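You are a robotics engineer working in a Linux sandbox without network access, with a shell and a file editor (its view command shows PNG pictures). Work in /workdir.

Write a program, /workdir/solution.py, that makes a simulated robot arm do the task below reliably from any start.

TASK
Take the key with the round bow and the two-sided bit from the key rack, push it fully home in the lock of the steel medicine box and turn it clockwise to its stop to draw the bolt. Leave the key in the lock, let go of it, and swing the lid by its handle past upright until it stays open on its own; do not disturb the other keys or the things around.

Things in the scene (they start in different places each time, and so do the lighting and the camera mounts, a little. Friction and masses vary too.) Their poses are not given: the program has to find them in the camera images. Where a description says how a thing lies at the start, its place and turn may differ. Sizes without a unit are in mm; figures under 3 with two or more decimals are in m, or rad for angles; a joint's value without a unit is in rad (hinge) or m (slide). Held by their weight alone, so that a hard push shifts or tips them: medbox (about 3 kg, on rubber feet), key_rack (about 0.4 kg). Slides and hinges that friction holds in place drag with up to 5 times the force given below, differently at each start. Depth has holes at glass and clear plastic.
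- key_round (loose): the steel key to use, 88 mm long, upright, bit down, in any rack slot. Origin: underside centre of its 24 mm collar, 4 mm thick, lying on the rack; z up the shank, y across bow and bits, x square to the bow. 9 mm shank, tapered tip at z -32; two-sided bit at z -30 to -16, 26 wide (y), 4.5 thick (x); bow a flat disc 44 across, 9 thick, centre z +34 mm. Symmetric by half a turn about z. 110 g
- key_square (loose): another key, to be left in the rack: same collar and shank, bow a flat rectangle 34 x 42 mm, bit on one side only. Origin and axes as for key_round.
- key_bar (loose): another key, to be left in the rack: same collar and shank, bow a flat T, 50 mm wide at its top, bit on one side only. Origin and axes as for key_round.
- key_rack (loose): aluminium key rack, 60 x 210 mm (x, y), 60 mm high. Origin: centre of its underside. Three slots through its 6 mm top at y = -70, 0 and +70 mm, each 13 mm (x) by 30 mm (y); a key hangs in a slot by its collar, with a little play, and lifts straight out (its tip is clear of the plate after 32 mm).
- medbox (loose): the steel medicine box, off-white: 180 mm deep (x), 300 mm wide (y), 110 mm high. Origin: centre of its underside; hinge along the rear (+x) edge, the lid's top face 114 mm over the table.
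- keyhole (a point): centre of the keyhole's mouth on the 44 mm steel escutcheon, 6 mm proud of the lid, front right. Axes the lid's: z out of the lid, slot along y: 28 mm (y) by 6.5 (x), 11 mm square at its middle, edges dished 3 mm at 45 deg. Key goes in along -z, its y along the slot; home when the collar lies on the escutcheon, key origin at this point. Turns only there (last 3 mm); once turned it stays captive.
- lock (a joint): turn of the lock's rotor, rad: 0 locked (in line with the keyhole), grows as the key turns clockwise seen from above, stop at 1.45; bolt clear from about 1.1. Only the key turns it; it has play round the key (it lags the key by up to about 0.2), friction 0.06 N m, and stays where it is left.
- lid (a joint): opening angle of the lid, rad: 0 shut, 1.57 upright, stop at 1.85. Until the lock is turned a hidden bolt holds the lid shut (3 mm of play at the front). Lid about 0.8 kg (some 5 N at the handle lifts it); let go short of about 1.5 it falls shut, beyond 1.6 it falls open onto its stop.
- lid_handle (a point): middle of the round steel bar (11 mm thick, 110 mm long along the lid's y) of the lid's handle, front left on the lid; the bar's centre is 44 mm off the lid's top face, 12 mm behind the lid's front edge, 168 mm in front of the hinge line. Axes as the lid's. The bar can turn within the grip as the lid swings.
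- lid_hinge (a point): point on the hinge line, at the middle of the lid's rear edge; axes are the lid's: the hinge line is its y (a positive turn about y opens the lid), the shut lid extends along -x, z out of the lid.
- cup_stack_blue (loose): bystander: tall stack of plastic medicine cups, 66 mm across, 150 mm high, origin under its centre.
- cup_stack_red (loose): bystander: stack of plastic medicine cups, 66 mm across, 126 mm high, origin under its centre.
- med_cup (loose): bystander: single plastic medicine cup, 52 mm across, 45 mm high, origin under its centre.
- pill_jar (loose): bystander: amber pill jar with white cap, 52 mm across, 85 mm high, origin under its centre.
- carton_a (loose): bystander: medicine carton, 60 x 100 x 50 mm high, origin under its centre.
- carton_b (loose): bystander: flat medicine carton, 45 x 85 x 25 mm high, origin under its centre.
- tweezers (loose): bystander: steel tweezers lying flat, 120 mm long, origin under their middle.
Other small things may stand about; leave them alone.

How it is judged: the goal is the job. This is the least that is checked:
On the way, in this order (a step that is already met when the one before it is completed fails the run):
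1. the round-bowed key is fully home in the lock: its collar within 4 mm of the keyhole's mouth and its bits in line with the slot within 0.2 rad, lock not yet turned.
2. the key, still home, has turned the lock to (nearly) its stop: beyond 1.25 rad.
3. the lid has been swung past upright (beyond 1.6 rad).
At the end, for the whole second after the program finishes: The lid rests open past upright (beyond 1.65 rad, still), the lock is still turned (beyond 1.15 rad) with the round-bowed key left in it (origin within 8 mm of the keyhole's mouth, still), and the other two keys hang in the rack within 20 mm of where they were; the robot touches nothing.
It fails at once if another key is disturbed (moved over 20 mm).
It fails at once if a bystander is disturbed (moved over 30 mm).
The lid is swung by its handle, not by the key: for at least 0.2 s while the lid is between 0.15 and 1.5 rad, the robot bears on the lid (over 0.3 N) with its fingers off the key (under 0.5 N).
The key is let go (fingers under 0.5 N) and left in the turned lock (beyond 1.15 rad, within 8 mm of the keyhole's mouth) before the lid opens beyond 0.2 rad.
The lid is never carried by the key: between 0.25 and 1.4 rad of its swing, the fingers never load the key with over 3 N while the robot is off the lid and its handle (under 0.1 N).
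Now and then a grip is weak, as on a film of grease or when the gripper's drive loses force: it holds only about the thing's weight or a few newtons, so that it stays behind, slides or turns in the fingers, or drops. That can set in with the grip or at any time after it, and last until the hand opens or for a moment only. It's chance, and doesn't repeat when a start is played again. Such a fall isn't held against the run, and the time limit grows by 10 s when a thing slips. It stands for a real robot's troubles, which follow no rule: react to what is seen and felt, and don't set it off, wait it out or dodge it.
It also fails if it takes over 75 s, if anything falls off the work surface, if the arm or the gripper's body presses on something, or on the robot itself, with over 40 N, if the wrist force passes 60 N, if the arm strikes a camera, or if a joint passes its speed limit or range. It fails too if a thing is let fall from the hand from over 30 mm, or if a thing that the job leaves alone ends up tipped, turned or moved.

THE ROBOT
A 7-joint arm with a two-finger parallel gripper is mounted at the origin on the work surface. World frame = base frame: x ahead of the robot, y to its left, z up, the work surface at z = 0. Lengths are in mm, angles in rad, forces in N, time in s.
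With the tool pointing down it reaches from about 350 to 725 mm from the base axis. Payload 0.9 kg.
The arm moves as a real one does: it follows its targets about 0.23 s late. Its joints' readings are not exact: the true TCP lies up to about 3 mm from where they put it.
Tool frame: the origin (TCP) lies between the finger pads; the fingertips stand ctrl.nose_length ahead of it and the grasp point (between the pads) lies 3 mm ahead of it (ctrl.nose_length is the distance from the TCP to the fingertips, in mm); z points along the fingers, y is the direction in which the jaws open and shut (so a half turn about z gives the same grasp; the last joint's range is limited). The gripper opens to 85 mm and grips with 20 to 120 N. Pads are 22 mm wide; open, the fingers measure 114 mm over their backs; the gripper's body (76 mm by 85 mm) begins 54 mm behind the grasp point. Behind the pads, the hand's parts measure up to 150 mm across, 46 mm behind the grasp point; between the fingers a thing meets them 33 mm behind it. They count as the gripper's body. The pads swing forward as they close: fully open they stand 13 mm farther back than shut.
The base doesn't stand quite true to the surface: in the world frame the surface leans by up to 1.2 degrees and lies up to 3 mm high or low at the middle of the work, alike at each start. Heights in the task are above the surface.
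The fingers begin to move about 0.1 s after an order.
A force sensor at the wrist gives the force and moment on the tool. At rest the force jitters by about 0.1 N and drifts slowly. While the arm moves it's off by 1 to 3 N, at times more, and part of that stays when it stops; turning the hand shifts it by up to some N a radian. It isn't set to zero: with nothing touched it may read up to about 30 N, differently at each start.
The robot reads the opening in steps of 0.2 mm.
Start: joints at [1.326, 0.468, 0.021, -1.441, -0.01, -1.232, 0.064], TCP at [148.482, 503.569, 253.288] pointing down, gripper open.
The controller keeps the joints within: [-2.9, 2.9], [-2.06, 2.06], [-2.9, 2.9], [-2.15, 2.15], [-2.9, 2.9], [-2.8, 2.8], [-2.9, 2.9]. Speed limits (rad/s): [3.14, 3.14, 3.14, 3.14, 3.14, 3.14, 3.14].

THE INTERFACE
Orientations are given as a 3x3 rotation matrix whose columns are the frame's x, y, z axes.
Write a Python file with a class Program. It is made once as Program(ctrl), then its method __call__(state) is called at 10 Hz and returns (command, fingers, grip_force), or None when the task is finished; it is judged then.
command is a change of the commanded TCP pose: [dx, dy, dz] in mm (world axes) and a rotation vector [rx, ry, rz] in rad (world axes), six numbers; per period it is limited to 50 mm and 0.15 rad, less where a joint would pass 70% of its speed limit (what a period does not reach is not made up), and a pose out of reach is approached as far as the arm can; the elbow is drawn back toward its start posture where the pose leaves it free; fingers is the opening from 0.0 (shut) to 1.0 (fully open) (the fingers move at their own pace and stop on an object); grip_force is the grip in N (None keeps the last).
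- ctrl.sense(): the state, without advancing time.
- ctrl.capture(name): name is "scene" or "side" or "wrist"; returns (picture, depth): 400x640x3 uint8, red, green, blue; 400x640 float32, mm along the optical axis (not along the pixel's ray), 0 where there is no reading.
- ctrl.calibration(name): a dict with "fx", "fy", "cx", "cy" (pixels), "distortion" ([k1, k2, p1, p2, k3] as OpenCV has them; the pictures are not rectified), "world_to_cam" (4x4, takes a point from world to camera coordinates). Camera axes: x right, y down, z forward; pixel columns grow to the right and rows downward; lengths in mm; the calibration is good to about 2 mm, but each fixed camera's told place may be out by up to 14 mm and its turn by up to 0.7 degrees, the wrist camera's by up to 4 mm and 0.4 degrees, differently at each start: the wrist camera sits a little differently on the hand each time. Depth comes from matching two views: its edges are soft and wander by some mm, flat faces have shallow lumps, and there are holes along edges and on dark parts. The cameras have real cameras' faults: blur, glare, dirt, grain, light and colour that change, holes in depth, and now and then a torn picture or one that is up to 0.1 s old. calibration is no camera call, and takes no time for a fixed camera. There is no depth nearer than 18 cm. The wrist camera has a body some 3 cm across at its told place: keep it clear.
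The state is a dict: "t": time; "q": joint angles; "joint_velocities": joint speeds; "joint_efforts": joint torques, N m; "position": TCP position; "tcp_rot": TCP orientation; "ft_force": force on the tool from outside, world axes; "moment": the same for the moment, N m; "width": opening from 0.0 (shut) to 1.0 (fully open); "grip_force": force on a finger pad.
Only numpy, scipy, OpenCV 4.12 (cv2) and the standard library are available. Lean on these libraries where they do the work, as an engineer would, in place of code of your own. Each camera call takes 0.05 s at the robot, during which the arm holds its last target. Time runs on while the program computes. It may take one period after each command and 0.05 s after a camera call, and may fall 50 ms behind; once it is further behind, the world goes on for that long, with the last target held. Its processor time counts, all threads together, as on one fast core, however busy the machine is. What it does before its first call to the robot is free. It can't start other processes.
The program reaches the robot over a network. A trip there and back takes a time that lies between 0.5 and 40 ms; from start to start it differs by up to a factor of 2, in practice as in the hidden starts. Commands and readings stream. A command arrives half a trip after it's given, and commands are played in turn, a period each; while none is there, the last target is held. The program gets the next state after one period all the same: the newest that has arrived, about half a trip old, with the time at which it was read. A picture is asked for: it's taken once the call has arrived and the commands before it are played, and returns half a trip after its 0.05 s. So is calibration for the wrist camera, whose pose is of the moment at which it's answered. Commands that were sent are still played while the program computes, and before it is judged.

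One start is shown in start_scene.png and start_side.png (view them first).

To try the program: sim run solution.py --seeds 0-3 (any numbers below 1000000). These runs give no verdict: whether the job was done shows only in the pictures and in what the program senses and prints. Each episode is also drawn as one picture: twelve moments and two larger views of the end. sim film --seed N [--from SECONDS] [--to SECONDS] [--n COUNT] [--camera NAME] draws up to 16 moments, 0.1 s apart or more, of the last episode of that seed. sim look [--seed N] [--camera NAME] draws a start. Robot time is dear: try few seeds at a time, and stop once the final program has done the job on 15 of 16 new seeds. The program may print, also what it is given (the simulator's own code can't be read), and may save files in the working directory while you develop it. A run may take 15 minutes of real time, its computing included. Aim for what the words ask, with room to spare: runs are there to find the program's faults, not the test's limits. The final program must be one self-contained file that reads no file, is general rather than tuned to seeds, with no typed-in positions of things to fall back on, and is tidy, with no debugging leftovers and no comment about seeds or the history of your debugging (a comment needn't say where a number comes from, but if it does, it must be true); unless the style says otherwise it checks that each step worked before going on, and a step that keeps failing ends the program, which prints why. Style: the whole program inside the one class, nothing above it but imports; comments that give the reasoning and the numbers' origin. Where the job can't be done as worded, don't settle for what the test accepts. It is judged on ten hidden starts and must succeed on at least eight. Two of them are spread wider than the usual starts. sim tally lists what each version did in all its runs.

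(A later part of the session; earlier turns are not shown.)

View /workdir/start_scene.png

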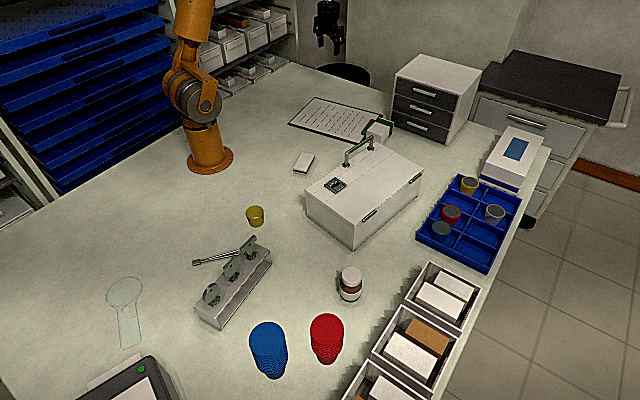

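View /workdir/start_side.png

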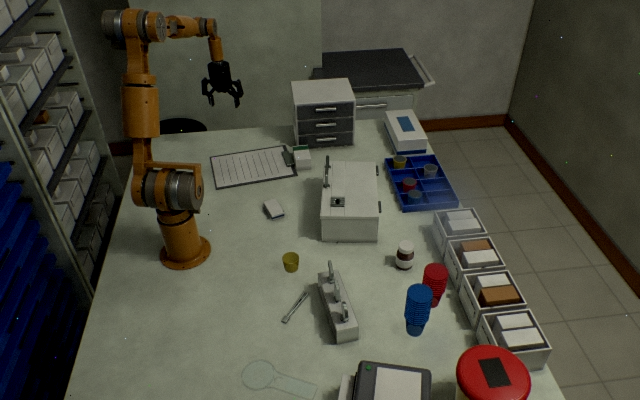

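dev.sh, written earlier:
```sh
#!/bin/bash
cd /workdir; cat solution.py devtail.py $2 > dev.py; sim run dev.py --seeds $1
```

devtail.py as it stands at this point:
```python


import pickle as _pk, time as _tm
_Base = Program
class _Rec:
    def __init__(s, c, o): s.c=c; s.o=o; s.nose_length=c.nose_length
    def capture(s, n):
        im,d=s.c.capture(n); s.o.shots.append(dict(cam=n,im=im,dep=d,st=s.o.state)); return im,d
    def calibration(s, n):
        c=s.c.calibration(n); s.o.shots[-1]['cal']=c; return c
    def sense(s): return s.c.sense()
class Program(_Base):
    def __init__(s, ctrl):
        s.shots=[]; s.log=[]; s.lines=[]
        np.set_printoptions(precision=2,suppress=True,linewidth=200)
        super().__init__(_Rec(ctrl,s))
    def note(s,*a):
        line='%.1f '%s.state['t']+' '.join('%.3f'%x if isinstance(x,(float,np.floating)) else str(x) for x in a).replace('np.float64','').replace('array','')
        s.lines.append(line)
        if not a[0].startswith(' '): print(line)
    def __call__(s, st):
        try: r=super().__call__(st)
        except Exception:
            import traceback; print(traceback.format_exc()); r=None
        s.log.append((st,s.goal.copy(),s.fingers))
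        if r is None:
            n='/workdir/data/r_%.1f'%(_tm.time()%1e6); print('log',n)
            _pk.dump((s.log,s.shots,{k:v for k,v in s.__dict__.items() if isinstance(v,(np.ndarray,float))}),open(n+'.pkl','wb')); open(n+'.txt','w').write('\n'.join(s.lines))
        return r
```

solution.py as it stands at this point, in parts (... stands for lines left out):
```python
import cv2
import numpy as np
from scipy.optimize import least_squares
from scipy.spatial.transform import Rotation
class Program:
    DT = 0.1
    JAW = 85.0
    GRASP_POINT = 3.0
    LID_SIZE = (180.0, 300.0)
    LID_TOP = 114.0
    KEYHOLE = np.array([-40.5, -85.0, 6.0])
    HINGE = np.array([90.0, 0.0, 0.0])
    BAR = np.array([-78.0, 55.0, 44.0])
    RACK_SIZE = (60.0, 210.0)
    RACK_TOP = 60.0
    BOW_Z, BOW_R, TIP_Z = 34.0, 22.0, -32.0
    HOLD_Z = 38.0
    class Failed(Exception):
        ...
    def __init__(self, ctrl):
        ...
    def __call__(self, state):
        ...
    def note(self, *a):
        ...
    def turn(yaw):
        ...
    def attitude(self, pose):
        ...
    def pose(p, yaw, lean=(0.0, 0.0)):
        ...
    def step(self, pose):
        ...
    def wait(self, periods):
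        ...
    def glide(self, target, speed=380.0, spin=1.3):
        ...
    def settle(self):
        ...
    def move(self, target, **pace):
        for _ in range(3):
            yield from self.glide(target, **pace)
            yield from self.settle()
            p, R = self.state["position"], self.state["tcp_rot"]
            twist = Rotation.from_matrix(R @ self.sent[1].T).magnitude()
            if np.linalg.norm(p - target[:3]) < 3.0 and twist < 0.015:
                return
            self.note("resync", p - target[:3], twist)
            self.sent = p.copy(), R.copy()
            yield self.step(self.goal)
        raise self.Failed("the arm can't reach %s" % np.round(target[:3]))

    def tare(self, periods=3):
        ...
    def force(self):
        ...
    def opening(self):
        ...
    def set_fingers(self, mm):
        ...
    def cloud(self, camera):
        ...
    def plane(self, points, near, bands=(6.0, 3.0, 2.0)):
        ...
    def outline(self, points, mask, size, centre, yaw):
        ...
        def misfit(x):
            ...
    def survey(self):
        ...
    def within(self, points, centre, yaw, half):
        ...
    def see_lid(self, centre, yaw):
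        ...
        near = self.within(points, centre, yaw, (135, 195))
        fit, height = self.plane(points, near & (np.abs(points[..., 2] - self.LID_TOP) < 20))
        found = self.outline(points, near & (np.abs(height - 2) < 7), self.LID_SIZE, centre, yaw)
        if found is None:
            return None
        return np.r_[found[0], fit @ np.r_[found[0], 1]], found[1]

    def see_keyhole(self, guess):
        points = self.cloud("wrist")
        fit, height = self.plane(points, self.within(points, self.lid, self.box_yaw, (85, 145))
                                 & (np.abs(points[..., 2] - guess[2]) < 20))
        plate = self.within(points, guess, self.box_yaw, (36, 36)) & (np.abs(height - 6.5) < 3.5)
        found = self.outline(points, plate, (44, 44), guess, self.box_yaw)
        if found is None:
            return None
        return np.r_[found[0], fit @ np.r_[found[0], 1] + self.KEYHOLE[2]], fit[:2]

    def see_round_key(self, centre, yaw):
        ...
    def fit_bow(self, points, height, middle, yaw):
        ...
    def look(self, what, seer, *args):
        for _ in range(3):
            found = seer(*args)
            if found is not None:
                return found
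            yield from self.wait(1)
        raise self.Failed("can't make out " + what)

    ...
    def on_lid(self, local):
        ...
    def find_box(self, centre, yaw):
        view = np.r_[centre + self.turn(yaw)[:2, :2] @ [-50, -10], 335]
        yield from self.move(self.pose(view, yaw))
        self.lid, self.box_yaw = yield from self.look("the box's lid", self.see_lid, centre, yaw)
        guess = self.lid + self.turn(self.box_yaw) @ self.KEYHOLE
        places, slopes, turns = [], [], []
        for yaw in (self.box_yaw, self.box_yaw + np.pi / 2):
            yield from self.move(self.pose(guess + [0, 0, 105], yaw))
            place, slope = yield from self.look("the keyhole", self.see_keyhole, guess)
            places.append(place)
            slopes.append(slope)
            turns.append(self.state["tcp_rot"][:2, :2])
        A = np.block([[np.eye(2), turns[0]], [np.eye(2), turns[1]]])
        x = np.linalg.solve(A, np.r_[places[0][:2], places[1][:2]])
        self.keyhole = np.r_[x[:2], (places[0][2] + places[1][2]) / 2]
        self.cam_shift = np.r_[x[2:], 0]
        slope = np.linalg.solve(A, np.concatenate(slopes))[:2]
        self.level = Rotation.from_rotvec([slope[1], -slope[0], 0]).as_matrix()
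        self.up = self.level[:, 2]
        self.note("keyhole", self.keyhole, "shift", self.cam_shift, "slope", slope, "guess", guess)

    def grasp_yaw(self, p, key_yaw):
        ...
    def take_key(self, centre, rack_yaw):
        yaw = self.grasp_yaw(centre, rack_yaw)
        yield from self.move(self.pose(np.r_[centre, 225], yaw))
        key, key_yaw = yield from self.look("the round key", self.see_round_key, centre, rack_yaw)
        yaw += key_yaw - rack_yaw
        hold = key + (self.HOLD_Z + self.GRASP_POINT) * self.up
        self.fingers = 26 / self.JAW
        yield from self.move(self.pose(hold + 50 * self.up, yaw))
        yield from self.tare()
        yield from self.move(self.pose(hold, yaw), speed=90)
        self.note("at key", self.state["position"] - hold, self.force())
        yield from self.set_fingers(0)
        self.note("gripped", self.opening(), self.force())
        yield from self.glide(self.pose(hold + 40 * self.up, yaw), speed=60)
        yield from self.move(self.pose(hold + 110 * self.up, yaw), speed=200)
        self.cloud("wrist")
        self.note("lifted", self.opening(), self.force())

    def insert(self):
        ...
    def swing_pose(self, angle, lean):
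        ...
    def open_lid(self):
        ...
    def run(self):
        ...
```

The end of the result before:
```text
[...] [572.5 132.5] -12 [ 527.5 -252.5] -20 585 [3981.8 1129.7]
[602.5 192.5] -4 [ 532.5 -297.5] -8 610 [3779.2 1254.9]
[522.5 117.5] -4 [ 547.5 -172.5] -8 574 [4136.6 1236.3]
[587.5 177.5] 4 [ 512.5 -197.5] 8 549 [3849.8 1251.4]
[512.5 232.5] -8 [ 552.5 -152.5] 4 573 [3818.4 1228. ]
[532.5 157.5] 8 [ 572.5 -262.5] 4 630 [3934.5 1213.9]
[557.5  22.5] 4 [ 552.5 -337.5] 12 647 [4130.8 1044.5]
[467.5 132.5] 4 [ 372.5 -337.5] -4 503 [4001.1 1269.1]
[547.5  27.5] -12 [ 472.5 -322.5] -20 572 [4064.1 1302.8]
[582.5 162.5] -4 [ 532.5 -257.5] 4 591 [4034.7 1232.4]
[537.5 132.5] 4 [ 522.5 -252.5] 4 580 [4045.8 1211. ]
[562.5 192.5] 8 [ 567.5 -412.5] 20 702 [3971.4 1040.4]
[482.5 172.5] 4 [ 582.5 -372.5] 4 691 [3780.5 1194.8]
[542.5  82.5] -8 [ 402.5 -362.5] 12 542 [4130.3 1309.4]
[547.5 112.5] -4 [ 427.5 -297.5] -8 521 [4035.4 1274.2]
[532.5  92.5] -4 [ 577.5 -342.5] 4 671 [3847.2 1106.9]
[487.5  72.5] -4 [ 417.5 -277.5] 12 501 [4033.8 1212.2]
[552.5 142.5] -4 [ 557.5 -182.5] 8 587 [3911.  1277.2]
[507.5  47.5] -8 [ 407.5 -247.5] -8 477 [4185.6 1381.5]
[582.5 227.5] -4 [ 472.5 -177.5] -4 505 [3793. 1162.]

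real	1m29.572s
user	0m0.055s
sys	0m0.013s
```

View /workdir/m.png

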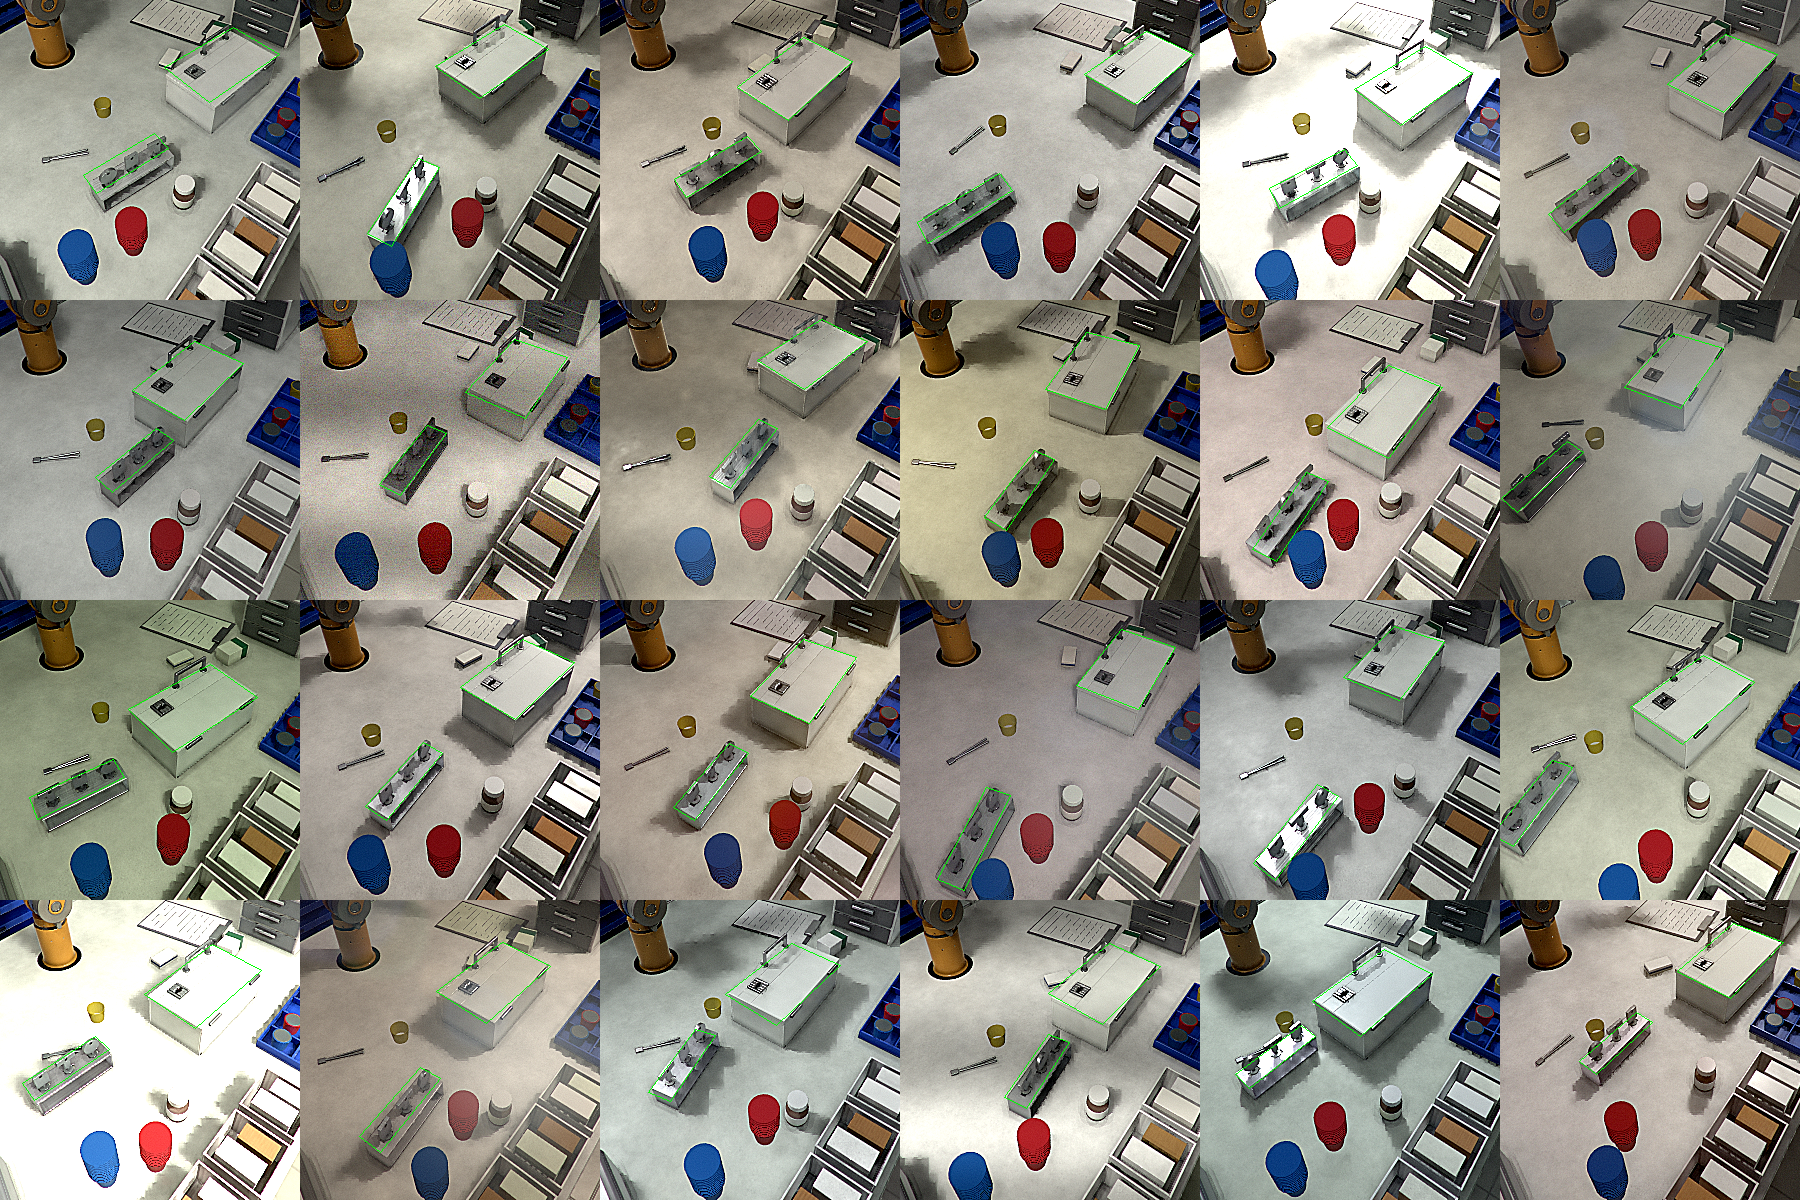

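```bash
cd /workdir; cat > solution.py <<'E'
import cv2
import numpy as np
from scipy.optimize import least_squares
from scipy.spatial import cKDTree
from scipy.spatial.transform import Rotation


class Program:
    """Unlocks the medicine box with the round key and swings its lid open.

    The fixed cameras place the box and the rack roughly; the wrist camera's depth
    does all the fine measuring, so the lighting hardly matters. The job is a
    generator that yields one command per period.

    Units are mm, rad and N. A pose is [x, y, z, yaw, lean_x, lean_y]: the tool points
    down at the surface with its x axis (the camera's side) at yaw, and then its fingers
    are leaned by the horizontal vector lean. Yaw is never wrapped, so that a turn
    goes the way that the last joint's range allows.
    """

    PERIOD = 0.1
    JAW = 85.0
    GRASP_POINT = 3.0

    # Link lengths from a fit of TCP readings to joint readings. Stretched, the arm spans
    # 784 from shoulder to wrist; near that the elbow swings aside, so stay short of it.
    SHOULDER = np.array([0.0, 0.0, 255.0])
    WRIST_TO_TCP = 280.0
    SPAN = 752.0

    # Lid frame: origin in the middle of its top face. Sizes are the task's; the keyhole's
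    # x and y and the bar's y were measured in wrist depth pictures.
    LID_SIZE = (180.0, 300.0)
    LID_TOP = 114.0
    KEYHOLE = np.array([-40.5, -85.0, 6.0])
    HINGE = np.array([90.0, 0.0, 0.0])
    BAR = np.array([-78.0, 55.0, 44.0])

    RACK_SIZE = (60.0, 210.0)
    RACK_TOP = 60.0

    # The key, from the task: heights are along the shank from the collar's underside.
    BOW_Z, BOW_R = 34.0, 22.0
    BIT_Z, BIT_R = -16.0, 13.0
    TIP_Z = -32.0
    # Held this high the pads still cover the bow, and the hand stays above the cup stacks.
    HOLD_Z = 38.0

    class Failed(Exception):
        """A step keeps failing; the message says why."""

    class Slipped(Exception):
        """The thing is no longer held as it should be."""

    def __init__(self, ctrl):
        self.ctrl = ctrl
        self.job = None
        self.rays = {}
        self.fingers, self.grip = 1.0, 60.0
        self.holding = False
        self.zero = np.zeros(6)
        self.camera_error = np.zeros(3)  # of the wrist camera's told place, tool axes
        self.level = np.eye(3)  # the lean of the work surface

    def __call__(self, state):
        self.state = state
        if self.job is None:
            R = state["tcp_rot"]
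            self.goal = self.pose(state["position"], np.arctan2(R[1, 0], R[0, 0]))
            self.sent = state["position"].copy(), R.copy()
            self.job = self.run()
        try:
            return next(self.job, None)
        except self.Failed as why:
            self.say("Stopped: %s." % why)
            return None

    def say(self, text):
        print("%5.1f s  %s" % (self.state["t"], text))

    # ------------------------------------------------------------------ geometry

    @staticmethod
    def turn(yaw):
        return Rotation.from_rotvec([0, 0, yaw]).as_matrix()

    @staticmethod
    def heading(yaw):
        return np.array([np.cos(yaw), np.sin(yaw)])

    @staticmethod
    def pose(position, yaw, lean=(0.0, 0.0)):
        return np.r_[position, yaw, lean]

    @property
    def up(self):
        return self.level[:, 2]

    def attitude(self, pose):
        lean = Rotation.from_rotvec([pose[5], -pose[4], 0]).as_matrix()
        return self.level @ lean @ self.turn(pose[3]) @ np.diag([1.0, -1.0, -1.0])

    def raised(self, pose, height):
        return np.r_[pose[:3] + height * self.up, pose[3:]]

    def span(self, pose):
        """Distance from the shoulder to the wrist."""
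        wrist = pose[:3] - self.WRIST_TO_TCP * self.attitude(pose)[:, 2]
        return np.linalg.norm(wrist - self.SHOULDER)

    def in_reach(self, pose):
        """The pose, drawn toward the base if need be; for places that needn't be exact."""
        pose = pose.copy()
        for _ in range(40):
            if self.span(pose) > self.SPAN:
                pose[:2] *= 0.993
        return pose

    def on_lid(self, local):
        """World place of a point given in the frame of the shut lid."""
        return self.keyhole + self.level @ self.turn(self.box_yaw) @ (local - self.KEYHOLE)

    def key_pose(self, origin, yaw):
        """The tool pose that puts the held key upright with its origin there.

        The key may lie turned about the jaws' axis by pitch, and have slid out by slide.
        """
        pose = self.pose(origin + (self.HOLD_Z + self.slide) * self.up, yaw, -self.pitch * self.heading(yaw))
        pose[:3] -= self.GRASP_POINT * self.attitude(pose)[:, 2]
        return pose

    # -------------------------------------------------------------------- motion

    def step(self, pose):
        """The command that takes the commanded pose to this one."""
        # Bow and bar are 9 and 11 thick: pads closer than 5 have lost them.
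        if self.holding and self.opening() < 5.0:
            self.holding = False
            raise self.Slipped("it left the fingers")
        position, R = pose[:3].copy(), self.attitude(pose)
        change = np.r_[position - self.sent[0], Rotation.from_matrix(R @ self.sent[1].T).as_rotvec()]
        self.goal, self.sent = pose.copy(), (position, R)
        return change, self.fingers, self.grip

    def wait(self, periods):
        for _ in range(periods):
            yield self.step(self.goal)

    def glide(self, target, speed=420.0, spin=1.4):
        """Command a straight move with a trapezoid of speed, inside the limits per period."""
        start = self.goal.copy()
        way = target - start
        length, angle = np.linalg.norm(way[:3]), np.linalg.norm(way[3:])
        cruise = max(int(np.ceil(max(length / speed, angle / spin) / self.PERIOD)), 1)
        ramp = int(np.clip(length / 30 + 2 * angle, 2, 5))
        pace = np.convolve(np.ones(cruise), np.ones(ramp))
        for share in np.cumsum(pace) / pace.sum():
            yield self.step(start + share * way)

    def settle(self):
        """Wait out the arm's lag, so that a slightly old picture is still a true one."""
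        yield from self.wait(3)
        for _ in range(12):
            if np.abs(self.state["joint_velocities"]).max() < 0.012:
                return
            yield from self.wait(1)

    def move(self, target, **pace):
        """Go to a pose through free space and check that the arm got there."""
        for _ in range(3):
            yield from self.glide(target, **pace)
            yield from self.settle()
            position, R = self.state["position"], self.state["tcp_rot"]
            twist = Rotation.from_matrix(R @ self.sent[1].T).magnitude()
            if np.linalg.norm(position - target[:3]) < 3.5 and twist < 0.02:
                return
            # The controller drops what a period can't reach: start again from where the arm is.
            self.sent = position.copy(), R.copy()
            pointing = self.level.T @ R[:, 2]
            lean = pointing[:2] / np.sinc(np.arccos(min(-pointing[2], 1.0)) / np.pi)
            x_axis = self.attitude(self.pose(position, target[3], lean)).T @ R[:, 0]
            self.goal = self.pose(position, target[3] - np.arctan2(x_axis[1], x_axis[0]), lean)
        raise self.Failed("the arm can't reach %s" % np.round(target[:3]))

    def lower(self, target):
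        """Bring the open fingers around a thing; False if they land on something."""
        yield from self.tare()
        for command in self.glide(target, speed=80.0):
            yield command
            if np.linalg.norm(self.force()) > 10.0:
                return False
        yield from self.wait(4)
        return np.linalg.norm(self.force()) < 10.0

    def set_fingers(self, opening):
        """Order an opening in mm and wait until the fingers stand still."""
        self.holding = False
        self.fingers = opening / self.JAW
        yield from self.wait(2)
        for _ in range(15):
            before = self.opening()
            yield from self.wait(1)
            if abs(self.opening() - before) < 0.3:
                return

    def grasp(self, thickness, grip):
        self.grip = grip
        yield from self.set_fingers(0.0)
        if abs(self.opening() - thickness) > 4.0:
            raise self.Slipped("the fingers closed to %.0f mm" % self.opening())
        self.holding = True

    def opening(self):
        return self.state["width"] * self.JAW

    def tare(self):
        """Zero the force sensor; its offset shifts with every move, so do it just before contact."""
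        readings = []
        for _ in range(2):
            readings.append(np.r_[self.state["ft_force"], self.state["moment"]])
            yield from self.wait(1)
        self.zero = np.mean(readings, axis=0)

    def force(self):
        return self.state["ft_force"] - self.zero[:3]

    def give_way(self, force, slack):
        """The step that yields to the part of a force beyond slack.

        The arm was measured at 5 to 7 N/mm and answers three periods late; 0.03 mm/N
        undoes a fifth of the load per period, which that delay still leaves stable.
        """
        size = np.linalg.norm(force)
        return 0.03 * force * max(size - slack, 0.0) / max(size, 1e-6)

    # -------------------------------------------------------------------- vision

    def cloud(self, camera="wrist"):
        """World point of every pixel, NaN where there is no depth."""
        _, depth = self.ctrl.capture(camera)
        cal = self.ctrl.calibration(camera)
        if camera not in self.rays:
            K = np.array([[cal["fx"], 0, cal["cx"]], [0, cal["fy"], cal["cy"]], [0, 0, 1]])
            pixels = np.dstack(np.meshgrid(np.arange(640.0), np.arange(400.0)))
            flat = cv2.undistortPoints(pixels.reshape(-1, 1, 2), K, np.asarray(cal["distortion"]))
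            self.rays[camera] = np.float32(np.dstack([flat.reshape(400, 640, 2), np.ones((400, 640))]))
        to_world = np.linalg.inv(cal["world_to_cam"])
        if camera == "wrist":
            to_world[:3, 3] -= self.state["tcp_rot"] @ self.camera_error
        points = cv2.transform(self.rays[camera] * depth[..., None], to_world[:3])
        points[depth <= 0] = np.nan
        return points

    def within(self, points, centre, yaw, half):
        """Which points lie over a rectangle with these half sizes."""
        local = (points[..., :2] - np.float32(centre[:2])) @ np.float32(self.turn(yaw)[:2, :2])
        return (np.abs(local[..., 0]) < half[0]) & (np.abs(local[..., 1]) < half[1])

    @staticmethod
    def plane(points, mask, bands=(6.0, 3.0, 2.0)):
        """Fit z = a x + b y + c to the masked points, shedding outliers band by band.

        Returns (a, b, c) and every point's height over it; NaN if there is no such face.
        """
        sample = points[::3, ::3][mask[::3, ::3]].astype(float)
        fit = np.full(3, np.nan)
        if len(sample) > 100:
            A = np.c_[sample[:, :2], np.ones(len(sample))]
            keep = np.abs(sample[:, 2] - np.median(sample[:, 2])) < 2 * bands[0]
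            for band in bands:
                fit = np.linalg.lstsq(A[keep], sample[keep, 2], rcond=None)[0]
                keep = np.abs(sample[:, 2] - A @ fit) < band
        return fit, points[..., 2] - (points[..., 0] * fit[0] + points[..., 1] * fit[1] + fit[2])

    def outline(self, points, mask, size, yaw):
        """Centre and yaw of a rectangle of this size fitted to the mask's largest patch, or None."""
        mask = cv2.morphologyEx(np.uint8(mask), cv2.MORPH_OPEN, np.ones((3, 3)))
        contours = cv2.findContours(mask, cv2.RETR_EXTERNAL, cv2.CHAIN_APPROX_NONE)[0]
        if not contours:
            return None
        rim = max(contours, key=cv2.contourArea)[:, 0]
        rim = points[rim[:, 1], rim[:, 0], :2].astype(float)

        def misfit(x):  # x[3] is how far the soft depth edges have grown the patch
            local = (rim - x[:2]) @ self.turn(x[2])[:2, :2]
            return (np.abs(local) - np.array(size) / 2).max(axis=1) - x[3]

        x = np.r_[(rim.min(0) + rim.max(0)) / 2, yaw, 0.0]
        for scale in (6.0, 0.8):
            x = least_squares(misfit, x, loss="cauchy", f_scale=scale, x_scale=[1, 1, 0.01, 1], max_nfev=25).x
        # The handle, the hinges and the keys spoil part of a true outline, but not most of it.
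        if np.mean(np.abs(misfit(x)) < 2.0) < 0.45 or abs(x[3]) > 4.0:
            return None
        return x[:2], x[2]

    def survey(self):
        """Rough (centre, yaw) of the box and of the rack, from the fixed cameras.

        In a height map of the area within reach, a cell at the thing's height votes for it
        and any other against; hidden cells and the cup stacks (no depth) abstain.
        """
        cell, corner, shape = 5.0, np.array([200.0, -620.0]), (120, 224)
        maps = []
        for camera in ("scene", "side"):
            points = self.cloud(camera)
            index = (points[..., :2] - corner) / cell
            inside = (index >= 0).all(-1) & (index < shape).all(-1)
            _, height = self.plane(points, inside & (np.abs(points[..., 2]) < 35), (15.0, 8.0, 5.0))
            tops = np.full(shape, -np.inf)
            np.fmax.at(tops, tuple(index[inside].astype(int).T), height[inside])
            maps.append(tops)
        x, y = np.mgrid[-42:43, -42:43] * cell
        found = []
        for size, low, high in ((self.LID_SIZE, 100, 130), (self.RACK_SIZE, 45, 125)):
            votes = np.float32(sum(np.where((m > low) & (m < high), 1.0, -1.0 * np.isfinite(m)) for m in maps))
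            best = (-np.inf,)
            for yaw in np.radians(np.arange(-72, 73, 4)):
                outside = np.maximum(np.abs(x * np.cos(yaw) + y * np.sin(yaw)) - size[0] / 2,
                                     np.abs(y * np.cos(yaw) - x * np.sin(yaw)) - size[1] / 2)
                kernel = np.float32(np.where(outside < 0, 1.0, -0.7 * (outside < 25)))
                score = cv2.filter2D(votes, -1, kernel, borderType=cv2.BORDER_CONSTANT)
                peak = np.unravel_index(score.argmax(), shape)
                if score[peak] > best[0]:
                    best = score[peak], corner + (np.array(peak) + 0.5) * cell, yaw
            found.append(best[1:])
        return found

    def see_lid(self, centre, yaw):
        """Middle of the shut lid's top face and its yaw, or None."""
        points = self.cloud()
        near = self.within(points, centre, yaw, (135, 195))
        fit, height = self.plane(points, near & (np.abs(points[..., 2] - self.LID_TOP) < 20))
        found = self.outline(points, near & (np.abs(height - 2) < 7), self.LID_SIZE, yaw)
        return found and (np.r_[found[0], fit @ np.r_[found[0], 1]], found[1])

    def lid_plane(self, points, keyhole):
        """The plane of the shut lid around the keyhole, and the heights over it."""
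        middle = keyhole - self.turn(self.box_yaw) @ self.KEYHOLE
        mask = self.within(points, middle, self.box_yaw, (85, 145)) & (np.abs(points[..., 2] - middle[2]) < 15)
        return self.plane(points, mask)

    def see_keyhole(self, guess):
        """The keyhole, as the middle of the raised 44 mm square, and the lid's slope; or None."""
        points = self.cloud()
        fit, height = self.lid_plane(points, guess)
        plate = self.within(points, guess, self.box_yaw, (36, 36)) & (np.abs(height - 6.5) < 3.5)
        found = self.outline(points, plate, (44, 44), self.box_yaw)
        return found and (np.r_[found[0], fit @ np.r_[found[0], 1] + self.KEYHOLE[2]], fit[:2])

    def fit_bow(self, points, height, middle, yaw):
        """Fit the round bow's arc to the crest of an upright key whose y is near that of yaw.

        Returns (mean misfit, x and y of the key, height of its origin, yaw), or None.
        """
        axes = self.turn(yaw)[:2, :2]
        across, along = ((points[:, :2] - middle[:2]) @ axes).T
        bins = np.round(along / 2)
        crest = np.array([(2 * b, np.percentile(height[bins == b], 85))
                          for b in np.unique(bins) if np.sum(bins == b) > 4])
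        if len(crest) < 8:
            return None
        # Lower down, the soft depth edges hang from every bow like a skirt.
        crest = crest[crest[:, 1] > crest[:, 1].max() - 9]
        arc = least_squares(lambda c: np.hypot(*(crest - c).T) - self.BOW_R,
                            [crest[:, 0].mean(), crest[:, 1].max() - self.BOW_R], loss="soft_l1")
        along = along - arc.x[0]
        rim = (np.abs(np.hypot(along, height - arc.x[1]) - self.BOW_R + 0.5) < 1.5) & (np.abs(along) < 16)
        if len(crest) < 10 or rim.sum() < 20:
            return None
        slope, offset = np.polyfit(along[rim], across[rim], 1)
        return np.mean(np.abs(arc.fun)), middle[:2] + axes @ [offset, arc.x[0]], arc.x[1] - self.BOW_Z, yaw - slope

    def see_key_in_rack(self):
        """Origin and yaw of the round key if it hangs in the rack, else None."""
        points = self.cloud()
        near = self.within(points, *self.rack, (70, 145))
        fit, height = self.plane(points, near & (np.abs(points[..., 2] - self.RACK_TOP) < 14))
        found = self.outline(points, near & (np.abs(height) < 4), self.RACK_SIZE, self.rack[1])
        if found is None:
            return None
        centre, yaw = self.rack = found
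        bows = []
        for slot in (-70.0, 0.0, 70.0):
            middle = centre + slot * self.heading(yaw + np.pi / 2)
            mask = self.within(points, middle, yaw, (16, 34)) & (height > 40) & (height < 64)
            bows.append(self.fit_bow(points[mask], height[mask], middle, yaw))
        # The arc fits the round bow to about 0.3 mm and the flat-topped ones to 1.3 mm or worse.
        bows = sorted(filter(None, bows), key=lambda bow: bow[0])
        if not bows or bows[0][0] > 0.8 or abs(bows[0][2]) > 5:
            return None
        _, xy, _, key_yaw = bows[0]
        return np.r_[xy, fit @ np.r_[xy, 1]], key_yaw

    def see_key_in_lock(self):
        """Origin of the key if it stands in the keyhole and how far it is turned, else None."""
        points = self.cloud()
        fit, height = self.lid_plane(points, self.keyhole)
        height = height - self.KEYHOLE[2]
        mask = self.within(points, self.keyhole, self.box_yaw, (32, 32)) & (height > 40) & (height < 85)
        points, height = points[mask], height[mask]
        if len(points) < 100:
            return None
        top = points[height > np.percentile(height, 98) - 9, :2]
        wide = np.linalg.eigh(np.cov(top.T))[1][:, 1]
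        bow = self.fit_bow(points, height, self.keyhole, np.arctan2(wide[1], wide[0]) - np.pi / 2)
        if bow is None or bow[0] > 1.2:
            return None
        _, xy, standing, yaw = bow
        turned = (self.box_yaw - yaw + 0.7) % np.pi - 0.7  # the key is the same after half a turn
        return np.r_[xy, self.keyhole[2] + standing], turned

    def see_held_key(self, floor):
        """(pitch, slide) of the key in the fingers, or None; floor is the z of what lies below.

        Only the bit is far enough from the camera to have depth. Its upper face shows as a
        dense, narrow patch, whose outer end tells how the key has turned and slid.
        """
        points = self.cloud()[100:330, 260:420].reshape(-1, 3)
        local = (points[points[:, 2] > floor + 5] - self.state["position"]) @ self.state["tcp_rot"]
        local = local[(np.abs(local[:, 0] - 15) < 45) & (np.abs(local[:, 1]) < 12) & (local[:, 2] < 105)]
        if len(local) < 40:
            return None
        local = local[cKDTree(local).query_ball_point(local, 2.0, return_length=True) >= 16]
        if len(local) < 12:
            return None
        sin, cos = np.sin(self.pitch), np.cos(self.pitch)
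        out, down = ((local[:, ::2] - [0, self.GRASP_POINT]) @ [[cos, sin], [-sin, cos]]).T
        face = down > np.percentile(down, 92) - 3.5
        if np.ptp(local[face, 1]) > 9:  # that is the collar: the bit is too low to be seen
            return None
        corner = np.array([np.percentile(out[face], 97) + 1.0, np.median(down[face])])
        length = np.sqrt(corner @ corner - self.BIT_R ** 2)
        pitch = self.pitch + np.arctan2(*corner) - np.arctan2(self.BIT_R, length)
        return pitch, length + self.BIT_Z - self.HOLD_Z

    def see_lid_angle(self):
        """The lid's opening, as the angle about the hinge at which most points lie; or None."""
        points = self.cloud()[::2, ::2].reshape(-1, 3)
        x, y, z = ((points - self.on_lid(self.HINGE)) @ self.level @ self.turn(self.box_yaw)).T
        radius, angle = np.hypot(x, z), np.arctan2(z, -x)
        angle = angle[(y > -30) & (y < 140) & (radius > 100) & (radius < 170) & (angle > -0.1) & (angle < 2.1)]
        if len(angle) < 200:
            return None
        return np.median(angle)

    def look(self, view, seer, *args, tries=3):
        """What the seer finds from this pose or, failing that, from poses next to it."""
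        for shift in ([0, 0, 0], [-20, 20, 15], [15, -25, 25])[:tries]:
            yield from self.move(self.in_reach(view + np.r_[shift, 0, 0, 0]))
            found = seer(*args)
            if found is not None:
                return found
        return None

    def must_see(self, what, view, seer, *args):
        found = yield from self.look(view, seer, *args)
        if found is None:
            raise self.Failed("can't make out " + what)
        return found

    # ------------------------------------------------------------------- the box

    def find_box(self, centre, yaw):
        """Measure the lid and the keyhole, and with them the wrist camera's own error."""
        view = self.pose(np.r_[centre + self.turn(yaw)[:2, :2] @ [-50, -10], 335], yaw)
        lid, self.box_yaw = yield from self.must_see("the box's lid", view, self.see_lid, centre, yaw)
        guess = lid + self.turn(self.box_yaw) @ self.KEYHOLE
        places, slopes, rows = [], [], []
        for yaw in (self.box_yaw, self.box_yaw + np.pi / 2):
            view = self.pose(guess + [0, 0, 105], yaw)
            place, slope = yield from self.must_see("the keyhole", view, self.see_keyhole, guess)
            places.append(place)
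            slopes.append(slope)
            rows.append([np.eye(2), self.state["tcp_rot"][:2, :2]])
        # Each view gives the truth plus an error that turns with the hand: two views part them.
        A = np.block(rows)
        x = np.linalg.solve(A, np.r_[places[0][:2], places[1][:2]])
        slope = np.linalg.solve(A, np.concatenate(slopes))[:2]
        self.keyhole = np.r_[x[:2], (places[0][2] + places[1][2]) / 2]
        self.camera_error = np.r_[x[2:], 0]
        self.level = Rotation.from_rotvec([slope[1], -slope[0], 0]).as_matrix()

    # ------------------------------------------------------------------- the key

    def rack_view(self):
        """Over the rack with the jaws across it, in the half turn that the last joint allows."""
        centre, yaw = self.rack
        yaw += np.pi / 2
        if yaw - np.arctan2(centre[1], centre[0]) > 2.6:
            yaw -= np.pi
        return self.pose(np.r_[centre, 225], yaw)

    def lock_view(self):
        """Over the keyhole, high enough for the bow of a key in it to have depth."""
        yaw = np.clip(self.goal[3], self.box_yaw - 0.3, self.box_yaw + np.pi / 2)
        return self.pose(self.keyhole + 122 * self.up, yaw)

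    def grasp_bow(self, origin, yaw):
        """Take an upright key by its bow. The narrow opening keeps the hand clear of neighbours."""
        self.fingers = 26.0 / self.JAW
        above = self.key_pose(origin + 42 * self.up, yaw)
        yield from self.move(above)
        if not (yield from self.lower(self.key_pose(origin, yaw))):
            yield from self.move(above)
            raise self.Slipped("the fingers landed on it")
        yield from self.grasp(9.0, 60.0)

    def take_from_rack(self, origin, key_yaw):
        """Lift the key straight out of its slot, check the hold, and raise it over the other keys."""
        yaw = self.rack_view()[3] + key_yaw - self.rack[1]
        # A far slot is reached by leaning the hand in the plane of the bow.
        self.slide = 0.0
        for self.pitch in (0.0, 0.1, -0.1, 0.2, -0.2, 0.3, 0.0):
            if self.span(self.key_pose(origin + 45 * self.up, yaw)) < self.SPAN + 8:
                break
        yield from self.grasp_bow(origin, yaw)
        yield from self.move(self.key_pose(origin + 42 * self.up, yaw), speed=90.0)
        hold = self.see_held_key(origin[2]) or self.see_held_key(origin[2])
        if hold is None or abs(hold[1]) > 5.0:
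            # Still over its slot, the key can simply go back for a fresh grip.
            slid = 20.0 if hold is None else max(hold[1], 0.0)
            yield from self.glide(self.key_pose(origin + (slid + 3) * self.up, yaw), speed=70.0)
            yield from self.wait(3)
            raise self.Slipped("it slid in the fingers")
        yield from self.glide(self.in_reach(self.key_pose(origin + 128 * self.up, yaw)), speed=250.0)

    def push_home(self, home):
        """Push the held key down toward the pose home, yielding sideways so that the dish guides it.

        Returns how far short of home the hand came to rest.
        """
        stalled = 0
        for _ in range(110):
            force, goal = self.force(), self.goal.copy()
            push = force @ self.up
            short = (self.state["position"] - home[:3]) @ self.up
            ahead = (goal[:3] - home[:3]) @ self.up
            stalled = stalled + 1 if push > 6.0 or ahead < -5.0 else 0
            if stalled > (1 if short < 3.0 else 10):
                break
            goal[:3] += self.give_way(force - push * self.up, 1.0)
            if push > 14.0:
                goal[:3] += 0.5 * self.up
            elif not stalled:
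                # The arm runs on for three periods, so go slowly where contact is due:
                # as the tip and the bit enter, and as the collar lands.
                free = ahead > 3 - self.TIP_Z or 3.5 < ahead < -self.TIP_Z - 9
                goal[:3] -= (2.2 if free and push < 2.5 else 0.8) * self.up
            yield self.step(goal)
        return short

    def insert(self, yaw):
        """Carry the held key to the keyhole and push it home; if it lands beside, try next to there."""
        for aside in ([0, 0], [2.5, 0], [-2.5, 0], [0, 3], [0, -3]):
            mouth = self.on_lid(self.KEYHOLE + np.r_[aside, 0])
            # Look at the hold from high enough that a key which has slid touches nothing.
            yield from self.move(self.key_pose(mouth + 62 * self.up, yaw), speed=350.0)
            pitch, slide = self.see_held_key(mouth[2]) or (self.pitch, self.slide)
            if abs(pitch - self.pitch) > 0.05 or abs(slide - self.slide) > 3.0:
                self.say("The key has shifted in the fingers; allowing for it.")
                self.pitch, self.slide = pitch, slide
            yield from self.glide(self.key_pose(mouth + 38 * self.up, yaw), speed=120.0)
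            yield from self.wait(3)
            yield from self.tare()
            short = yield from self.push_home(self.key_pose(mouth, yaw))
            if short < 20.0:  # the bit is well inside, so the key would stand by itself
                return short
            self.say("The key landed beside the slot; trying again.")
            yield from self.glide(self.raised(self.goal, 15.0), speed=100.0)
        raise self.Failed("the key won't enter the keyhole")

    def turn_key(self):
        """Turn clockwise until the stop is felt; True if it was."""
        goal = self.goal.copy()
        goal[2] = self.state["position"][2] - 1.0  # just enough to keep the collar down
        for _ in range(60):
            turned = self.box_yaw + np.pi / 2 - goal[3]
            # The lock's friction is 0.3 N m at most; its stop comes at 1.45 plus up to 0.2 of play.
            torque = self.state["moment"][2] - self.zero[5]
            if torque > (0.55 if turned > 1.4 else 1.2) or turned > 1.85:
                break
            goal[3] -= 0.1 if turned < 1.38 else 0.025
            goal[:2] += self.give_way(self.force()[:2], 2.0)
            yield self.step(goal)
        yield from self.wait(2)
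        return turned > 1.4 and torque > 0.55

    def let_go(self):
        """Open the fingers and draw them straight back from the key."""
        yield from self.set_fingers(max(self.opening() + 18.0, 30.0))
        back = self.goal.copy()
        back[:3] -= 42 * self.attitude(back)[:, 2]
        yield from self.glide(self.in_reach(back), speed=160.0)

    def unlock(self):
        """Work from wherever the key is seen until it is seen home in the lock and turned."""
        place, at_stop = "rack", False
        for _ in range(8):
            try:
                if place == "rack":
                    key = yield from self.must_see("the round key", self.rack_view(), self.see_key_in_rack)
                    yield from self.take_from_rack(*key)
                    place = "lock"
                    short = yield from self.insert(self.box_yaw + np.pi / 2)
                else:
                    origin, turned = yield from self.must_see("the key in the lock", self.lock_view(),
                                                              self.see_key_in_lock)
                    # The rotor lags the key by up to 0.2, so from 1.55 on it is near its stop for sure.
                    if origin[2] - self.keyhole[2] < 3.5 and turned > (1.4 if at_stop else 1.55):
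                        self.say("The key is home and turned by %.2f rad." % turned)
                        return
                    self.say("The key is in the lock, turned by %.2f rad; taking a fresh grip." % turned)
                    self.pitch = self.slide = 0.0
                    yaw = self.box_yaw + np.pi / 2 - turned
                    yield from self.grasp_bow(origin, yaw)
                    short = yield from self.push_home(self.key_pose(self.keyhole, yaw))
                # Only a square grip turns the key about its own axis; any other is renewed first.
                at_stop = short < 3.0 and abs(self.pitch) < 0.06 and (yield from self.turn_key())
            except self.Slipped as how:
                self.say("Lost the key: %s." % how)
                at_stop = False
            yield from self.let_go()
        raise self.Failed("the lock is still not turned after several tries")

    # ------------------------------------------------------------------- the lid

    def handle_pose(self, angle, lean):
        """The pose that holds the bar at this opening of the lid, fingers leaned toward the rear."""
        arm = Rotation.from_rotvec([0, angle, 0]).apply(self.BAR - self.HINGE)
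        pose = self.pose(self.on_lid(self.HINGE + arm), self.box_yaw + np.pi / 2, lean * self.heading(self.box_yaw))
        # Hold the bar 12 mm from the fingertips: the knuckles then clear the upright lid's edge.
        pose[:3] -= (self.ctrl.nose_length - 12.0) * self.attitude(pose)[:, 2]
        return pose

    def swing(self, start):
        """Grasp the bar with the lid at this angle and carry it past upright."""
        # The hand stays as near upright as the reach allows and the bar turns between the pads.
        # The more it leans, the sooner a knuckle nears the lid's edge, so the sooner it lets go.
        for lean in np.arange(0.0, 0.5, 0.02):
            end = np.clip(2.0 - lean, 1.67, 1.78)
            if self.span(self.handle_pose(end, lean)) < self.SPAN + max(lean - 0.3, 0.0) * 100:
                break
        self.fingers = 30.0 / self.JAW
        grip = self.handle_pose(start, lean * start / end)
        above = grip.copy()
        above[:3] -= 35 * self.attitude(grip)[:, 2]
        yield from self.move(above)
        if not (yield from self.lower(grip)):
            raise self.Slipped("the fingers landed on it")
        yield from self.grasp(11.0, 30.0)

        # Start gently, for the bolt may still be in. Then follow the arc, yielding along
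        # the radius and the hinge, where errors in the arc would only strain the box.
        pace = np.r_[[0.2] * 3, 0.4, 0.6, 0.8, np.ones(max(int((end - start) / 0.055) - 3, 0)), 0.7, 0.4, 0.2]
        axis = self.level @ self.turn(self.box_yaw)[:, 1]
        given = np.zeros(3)
        for angle in start + (end - start) * np.cumsum(pace) / pace.sum():
            force = self.force()
            if np.linalg.norm(force) > 28.0:
                self.say("The lid resists at %.2f rad." % angle)
                return
            along = np.cross(axis, self.state["position"] - self.on_lid(self.HINGE))
            along /= np.linalg.norm(along)
            given += self.give_way(force - (force @ along) * along, 4.0)
            yield self.step(self.handle_pose(angle, lean * angle / end) + np.r_[given, 0, 0, 0])
        yield from self.wait(4)

    def open_lid(self):
        """Swing the lid until it is seen to rest open with the hand away."""
        angle = 0.0
        for _ in range(4):
            try:
                yield from self.swing(angle)
            except self.Slipped as how:
                self.say("Lost the handle: %s." % how)
            # Open just a little, as the lid's edge may be close behind a finger, and draw
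            # straight back until the fingertips are above that edge.
            yield from self.set_fingers(19.0)
            back = self.goal.copy()
            back[:3] -= 50 * self.attitude(back)[:, 2]
            yield from self.glide(self.in_reach(back), speed=90.0)
            view = self.pose(self.on_lid(np.array([0.0, 40.0, 240.0])), self.box_yaw + np.pi / 2)
            angle = yield from self.must_see("the lid", view, self.see_lid_angle)
            if angle > 1.7:
                self.say("The lid rests open at %.2f rad." % angle)
                return
            self.say("The lid stands at %.2f rad; trying again." % angle)
            angle = angle if angle > 0.2 else 0.0
        raise self.Failed("the lid won't stay open")

    def run(self):
        box, self.rack = self.survey()
        yield from self.find_box(*box)
        yield from self.unlock()
        yield from self.open_lid()
E
cat > devtail.py <<'E'


import pickle as _pk, time as _tm, inspect as _in
_Base = Program
class _Rec:
    def __init__(s, c, o): s.c=c; s.o=o; s.nose_length=c.nose_length
    def capture(s, n):
        im,d=s.c.capture(n); s.o.shots.append(dict(cam=n,im=im,dep=d,st=s.o.state)); return im,d
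    def calibration(s, n):
        c=s.c.calibration(n); s.o.shots[-1]['cal']=c; return c
    def sense(s): return s.c.sense()
def _f(x):
    if isinstance(x,(float,np.floating)): return '%.2f'%x
    if isinstance(x,(tuple,list)): return '('+' '.join(map(_f,x))+')'
    return str(x)
class Program(_Base):
    def __init__(s, ctrl):
        s.shots=[]; s.log=[]; s.phase=''
        np.set_printoptions(precision=1,suppress=True,linewidth=200)
        super().__init__(_Rec(ctrl,s))
    def __call__(s, st):
        try: r=super().__call__(st)
        except Exception:
            import traceback; print(traceback.format_exc()); r=None
        s.log.append((st,s.goal.copy(),s.fingers,s.zero.copy(),s.phase))
        if r is None:
            n='/workdir/data/r_%.1f'%(_tm.time()%1e6); print('log',n,'cam',s.camera_error)
            _pk.dump((s.log,s.shots,{k:v for k,v in s.__dict__.items() if isinstance(v,(np.ndarray,float,tuple))}),open(n+'.pkl','wb'))
        return r
def _wrap(n):
    f=getattr(_Base,n)
    if _in.isgeneratorfunction(f):
        def g(s,*a,**k):
            i=len(s.log); s.phase=n
            try: r=yield from f(s,*a,**k)
            finally: s.phase=''
            F=np.array([np.r_[l[0]['ft_force'],l[0]['moment']]-l[3] for l in s.log[i:]]+[np.zeros(6)])
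            print('   %.1f'%s.state['t'],n,_f(r),'maxF',np.abs(F[:,:3]).max(0),'Mz %.2f'%F[:,5].max(),'w %.1f'%s.opening(),'q4 %.2f'%s.state['q'][3]); return r
    else:
        def g(s,*a,**k):
            r=f(s,*a,**k); print('   %.1f'%s.state['t'],n,'#%d'%(len(s.shots)-1),_f(r)); return r
    setattr(Program,n,g)
for _n in dir(_Base):
    if (_n.startswith('see_') and _n not in('see_keyhole',)) or _n in ('push_home','turn_key','swing'): _wrap(_n)
E
time ./dev.sh 13,25,1,21
```

```text
seed 13: ran (44.32 s, 0.12 s of it while the program computed)
  peaks (forces smoothed over 0.04 s; joint_speed as a share of its limit): {'wrist_N': 19.33, 'joint_speed': 0.37}
  printed:
       3.4 see_lid #2 ([590.7 249.7 116.5] -0.09)
       11.7 see_key_in_rack #5 ([ 495.7 -375.    66.6] -0.19)
       15.6 see_held_key #6 (-0.02 0.74)
       19.8 see_held_key #7 (-0.01 1.31)
       24.0 push_home 0.75 maxF [1.8 0.5 7.8] Mz 0.02 w 8.1 q4 -1.41
       26.9 turn_key True maxF [ 3.7  2.7 21.5] Mz 0.94 w 8.3 q4 -1.35
       29.5 see_key_in_lock #8 None
       31.3 see_key_in_lock #9 ([542.6 171.4 123.3] 1.52)
     31.3 s  The key is home and turned by 1.52 rad.
       40.3 swing None maxF [ 6.6  7.7 15.1] Mz 0.02 w 9.0 q4 -0.57
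       42.9 see_lid_angle #10 1.85
     42.9 s  The lid rests open at 1.85 rad.
    log /workdir/data/r_215989.6 cam [1.3 1.5 0. ]
seed 25: ran (50.67 s, 0.28 s of it while the program computed)
  peaks (forces smoothed over 0.04 s; joint_speed as a share of its limit): {'wrist_N': 20.15, 'joint_speed': 0.37}
  printed:
       3.5 see_lid #2 ([557.6 206.6 115.9] 0.16)
       11.4 see_key_in_rack #5 ([ 550.6 -341.9   64. ] 0.29)
       15.5 see_held_key #6 None
       15.5 see_held_key #7 None
     16.5 s  Lost the key: it slid in the fingers.
       18.6 see_key_in_rack #8 ([ 551.  -342.5   64. ] 0.29)
       22.8 see_held_key #9 (0.00 1.04)
       26.4 see_held_key #10 (0.01 1.54)
       30.6 push_home 0.66 maxF [1.4 0.7 7.2] Mz 0.02 w 8.3 q4 -1.49
       33.3 turn_key True maxF [ 4.9  2.2 21.5] Mz 0.85 w 8.3 q4 -1.44
       35.9 see_key_in_lock #11 None
       37.7 see_key_in_lock #12 ([534.5 112.9 122.3] 1.54)
     37.7 s  The key is home and turned by 1.54 rad.
       46.7 swing None maxF [ 8.   7.2 13.9] Mz 0.09 w 9.3 q4 -0.64
       49.2 see_lid_angle #13 1.86
     49.2 s  The lid rests open at 1.86 rad.
    log /workdir/data/r_216014.7 cam [-0.5 -3.7  0. ]
seed 1: ran (44.83 s, 0.14 s of it while the program computed)
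  peaks (forces smoothed over 0.04 s; joint_speed as a share of its limit): {'wrist_N': 18.68, 'joint_speed': 0.37}
  printed:
       3.6 see_lid #2 ([523.4  79.8 116.2] 0.18)
       11.9 see_key_in_rack #5 ([ 495.5 -460.    65.9] -0.42)
       16.4 see_held_key #6 (-0.03 1.32)
       20.2 see_held_key #7 (-0.02 1.98)
       24.3 push_home 1.39 maxF [1.7 3.9 9.2] Mz 0.01 w 8.3 q4 -1.64
       27.1 turn_key True maxF [ 6.8  2.1 20.5] Mz 1.01 w 8.3 q4 -1.58
       29.7 see_key_in_lock #8 None
       31.6 see_key_in_lock #9 ([502.1 -14.1 123.3] 1.54)
     31.6 s  The key is home and turned by 1.54 rad.
       40.7 swing None maxF [ 8.   5.8 12.4] Mz 0.04 w 9.3 q4 -0.66
       43.4 see_lid_angle #10 1.86
     43.4 s  The lid rests open at 1.86 rad.
    log /workdir/data/r_215995.9 cam [-0.7 -3.9  0. ]
seed 21: ran (43.78 s, 0.23 s of it while the program computed)
  peaks (forces smoothed over 0.04 s; joint_speed as a share of its limit): {'wrist_N': 23.9, 'joint_speed': 0.38}
  printed:
       3.4 see_lid #2 ([476.2 140.9 117.8] 0.07)
       11.9 see_key_in_rack #5 ([ 376.1 -335.9   67.2] 0.04)
       15.8 see_held_key #6 (-0.02 0.91)
       19.5 see_held_key #7 (-0.03 1.11)
       23.8 push_home 0.81 maxF [1.2 0.7 7.6] Mz 0.02 w 8.3 q4 -1.81
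       26.3 turn_key True maxF [ 3.3  1.1 23.6] Mz 0.90 w 8.3 q4 -1.75
       28.9 see_key_in_lock #8 None
       30.7 see_key_in_lock #9 ([441.6  52.4 124.5] 1.50)
     30.7 s  The key is home and turned by 1.50 rad.
       39.7 swing None maxF [12.1  6.1 16.7] Mz 0.27 w 9.5 q4 -0.70
       42.3 see_lid_angle #10 1.83
     42.3 s  The lid rests open at 1.83 rad.
    log /workdir/data/r_215991.6 cam [ 2.5 -0.4  0. ]
seed 1 drawn, picture: /workdir/pics/film_32_1.png
seed 13 drawn, picture: /workdir/pics/film_32_13.png
seed 21 drawn, picture: /workdir/pics/film_32_21.png
seed 25 drawn, picture: /workdir/pics/film_32_25.png
4 run

real	2m43.486s
user	0m0.070s
sys	0m0.038s
```

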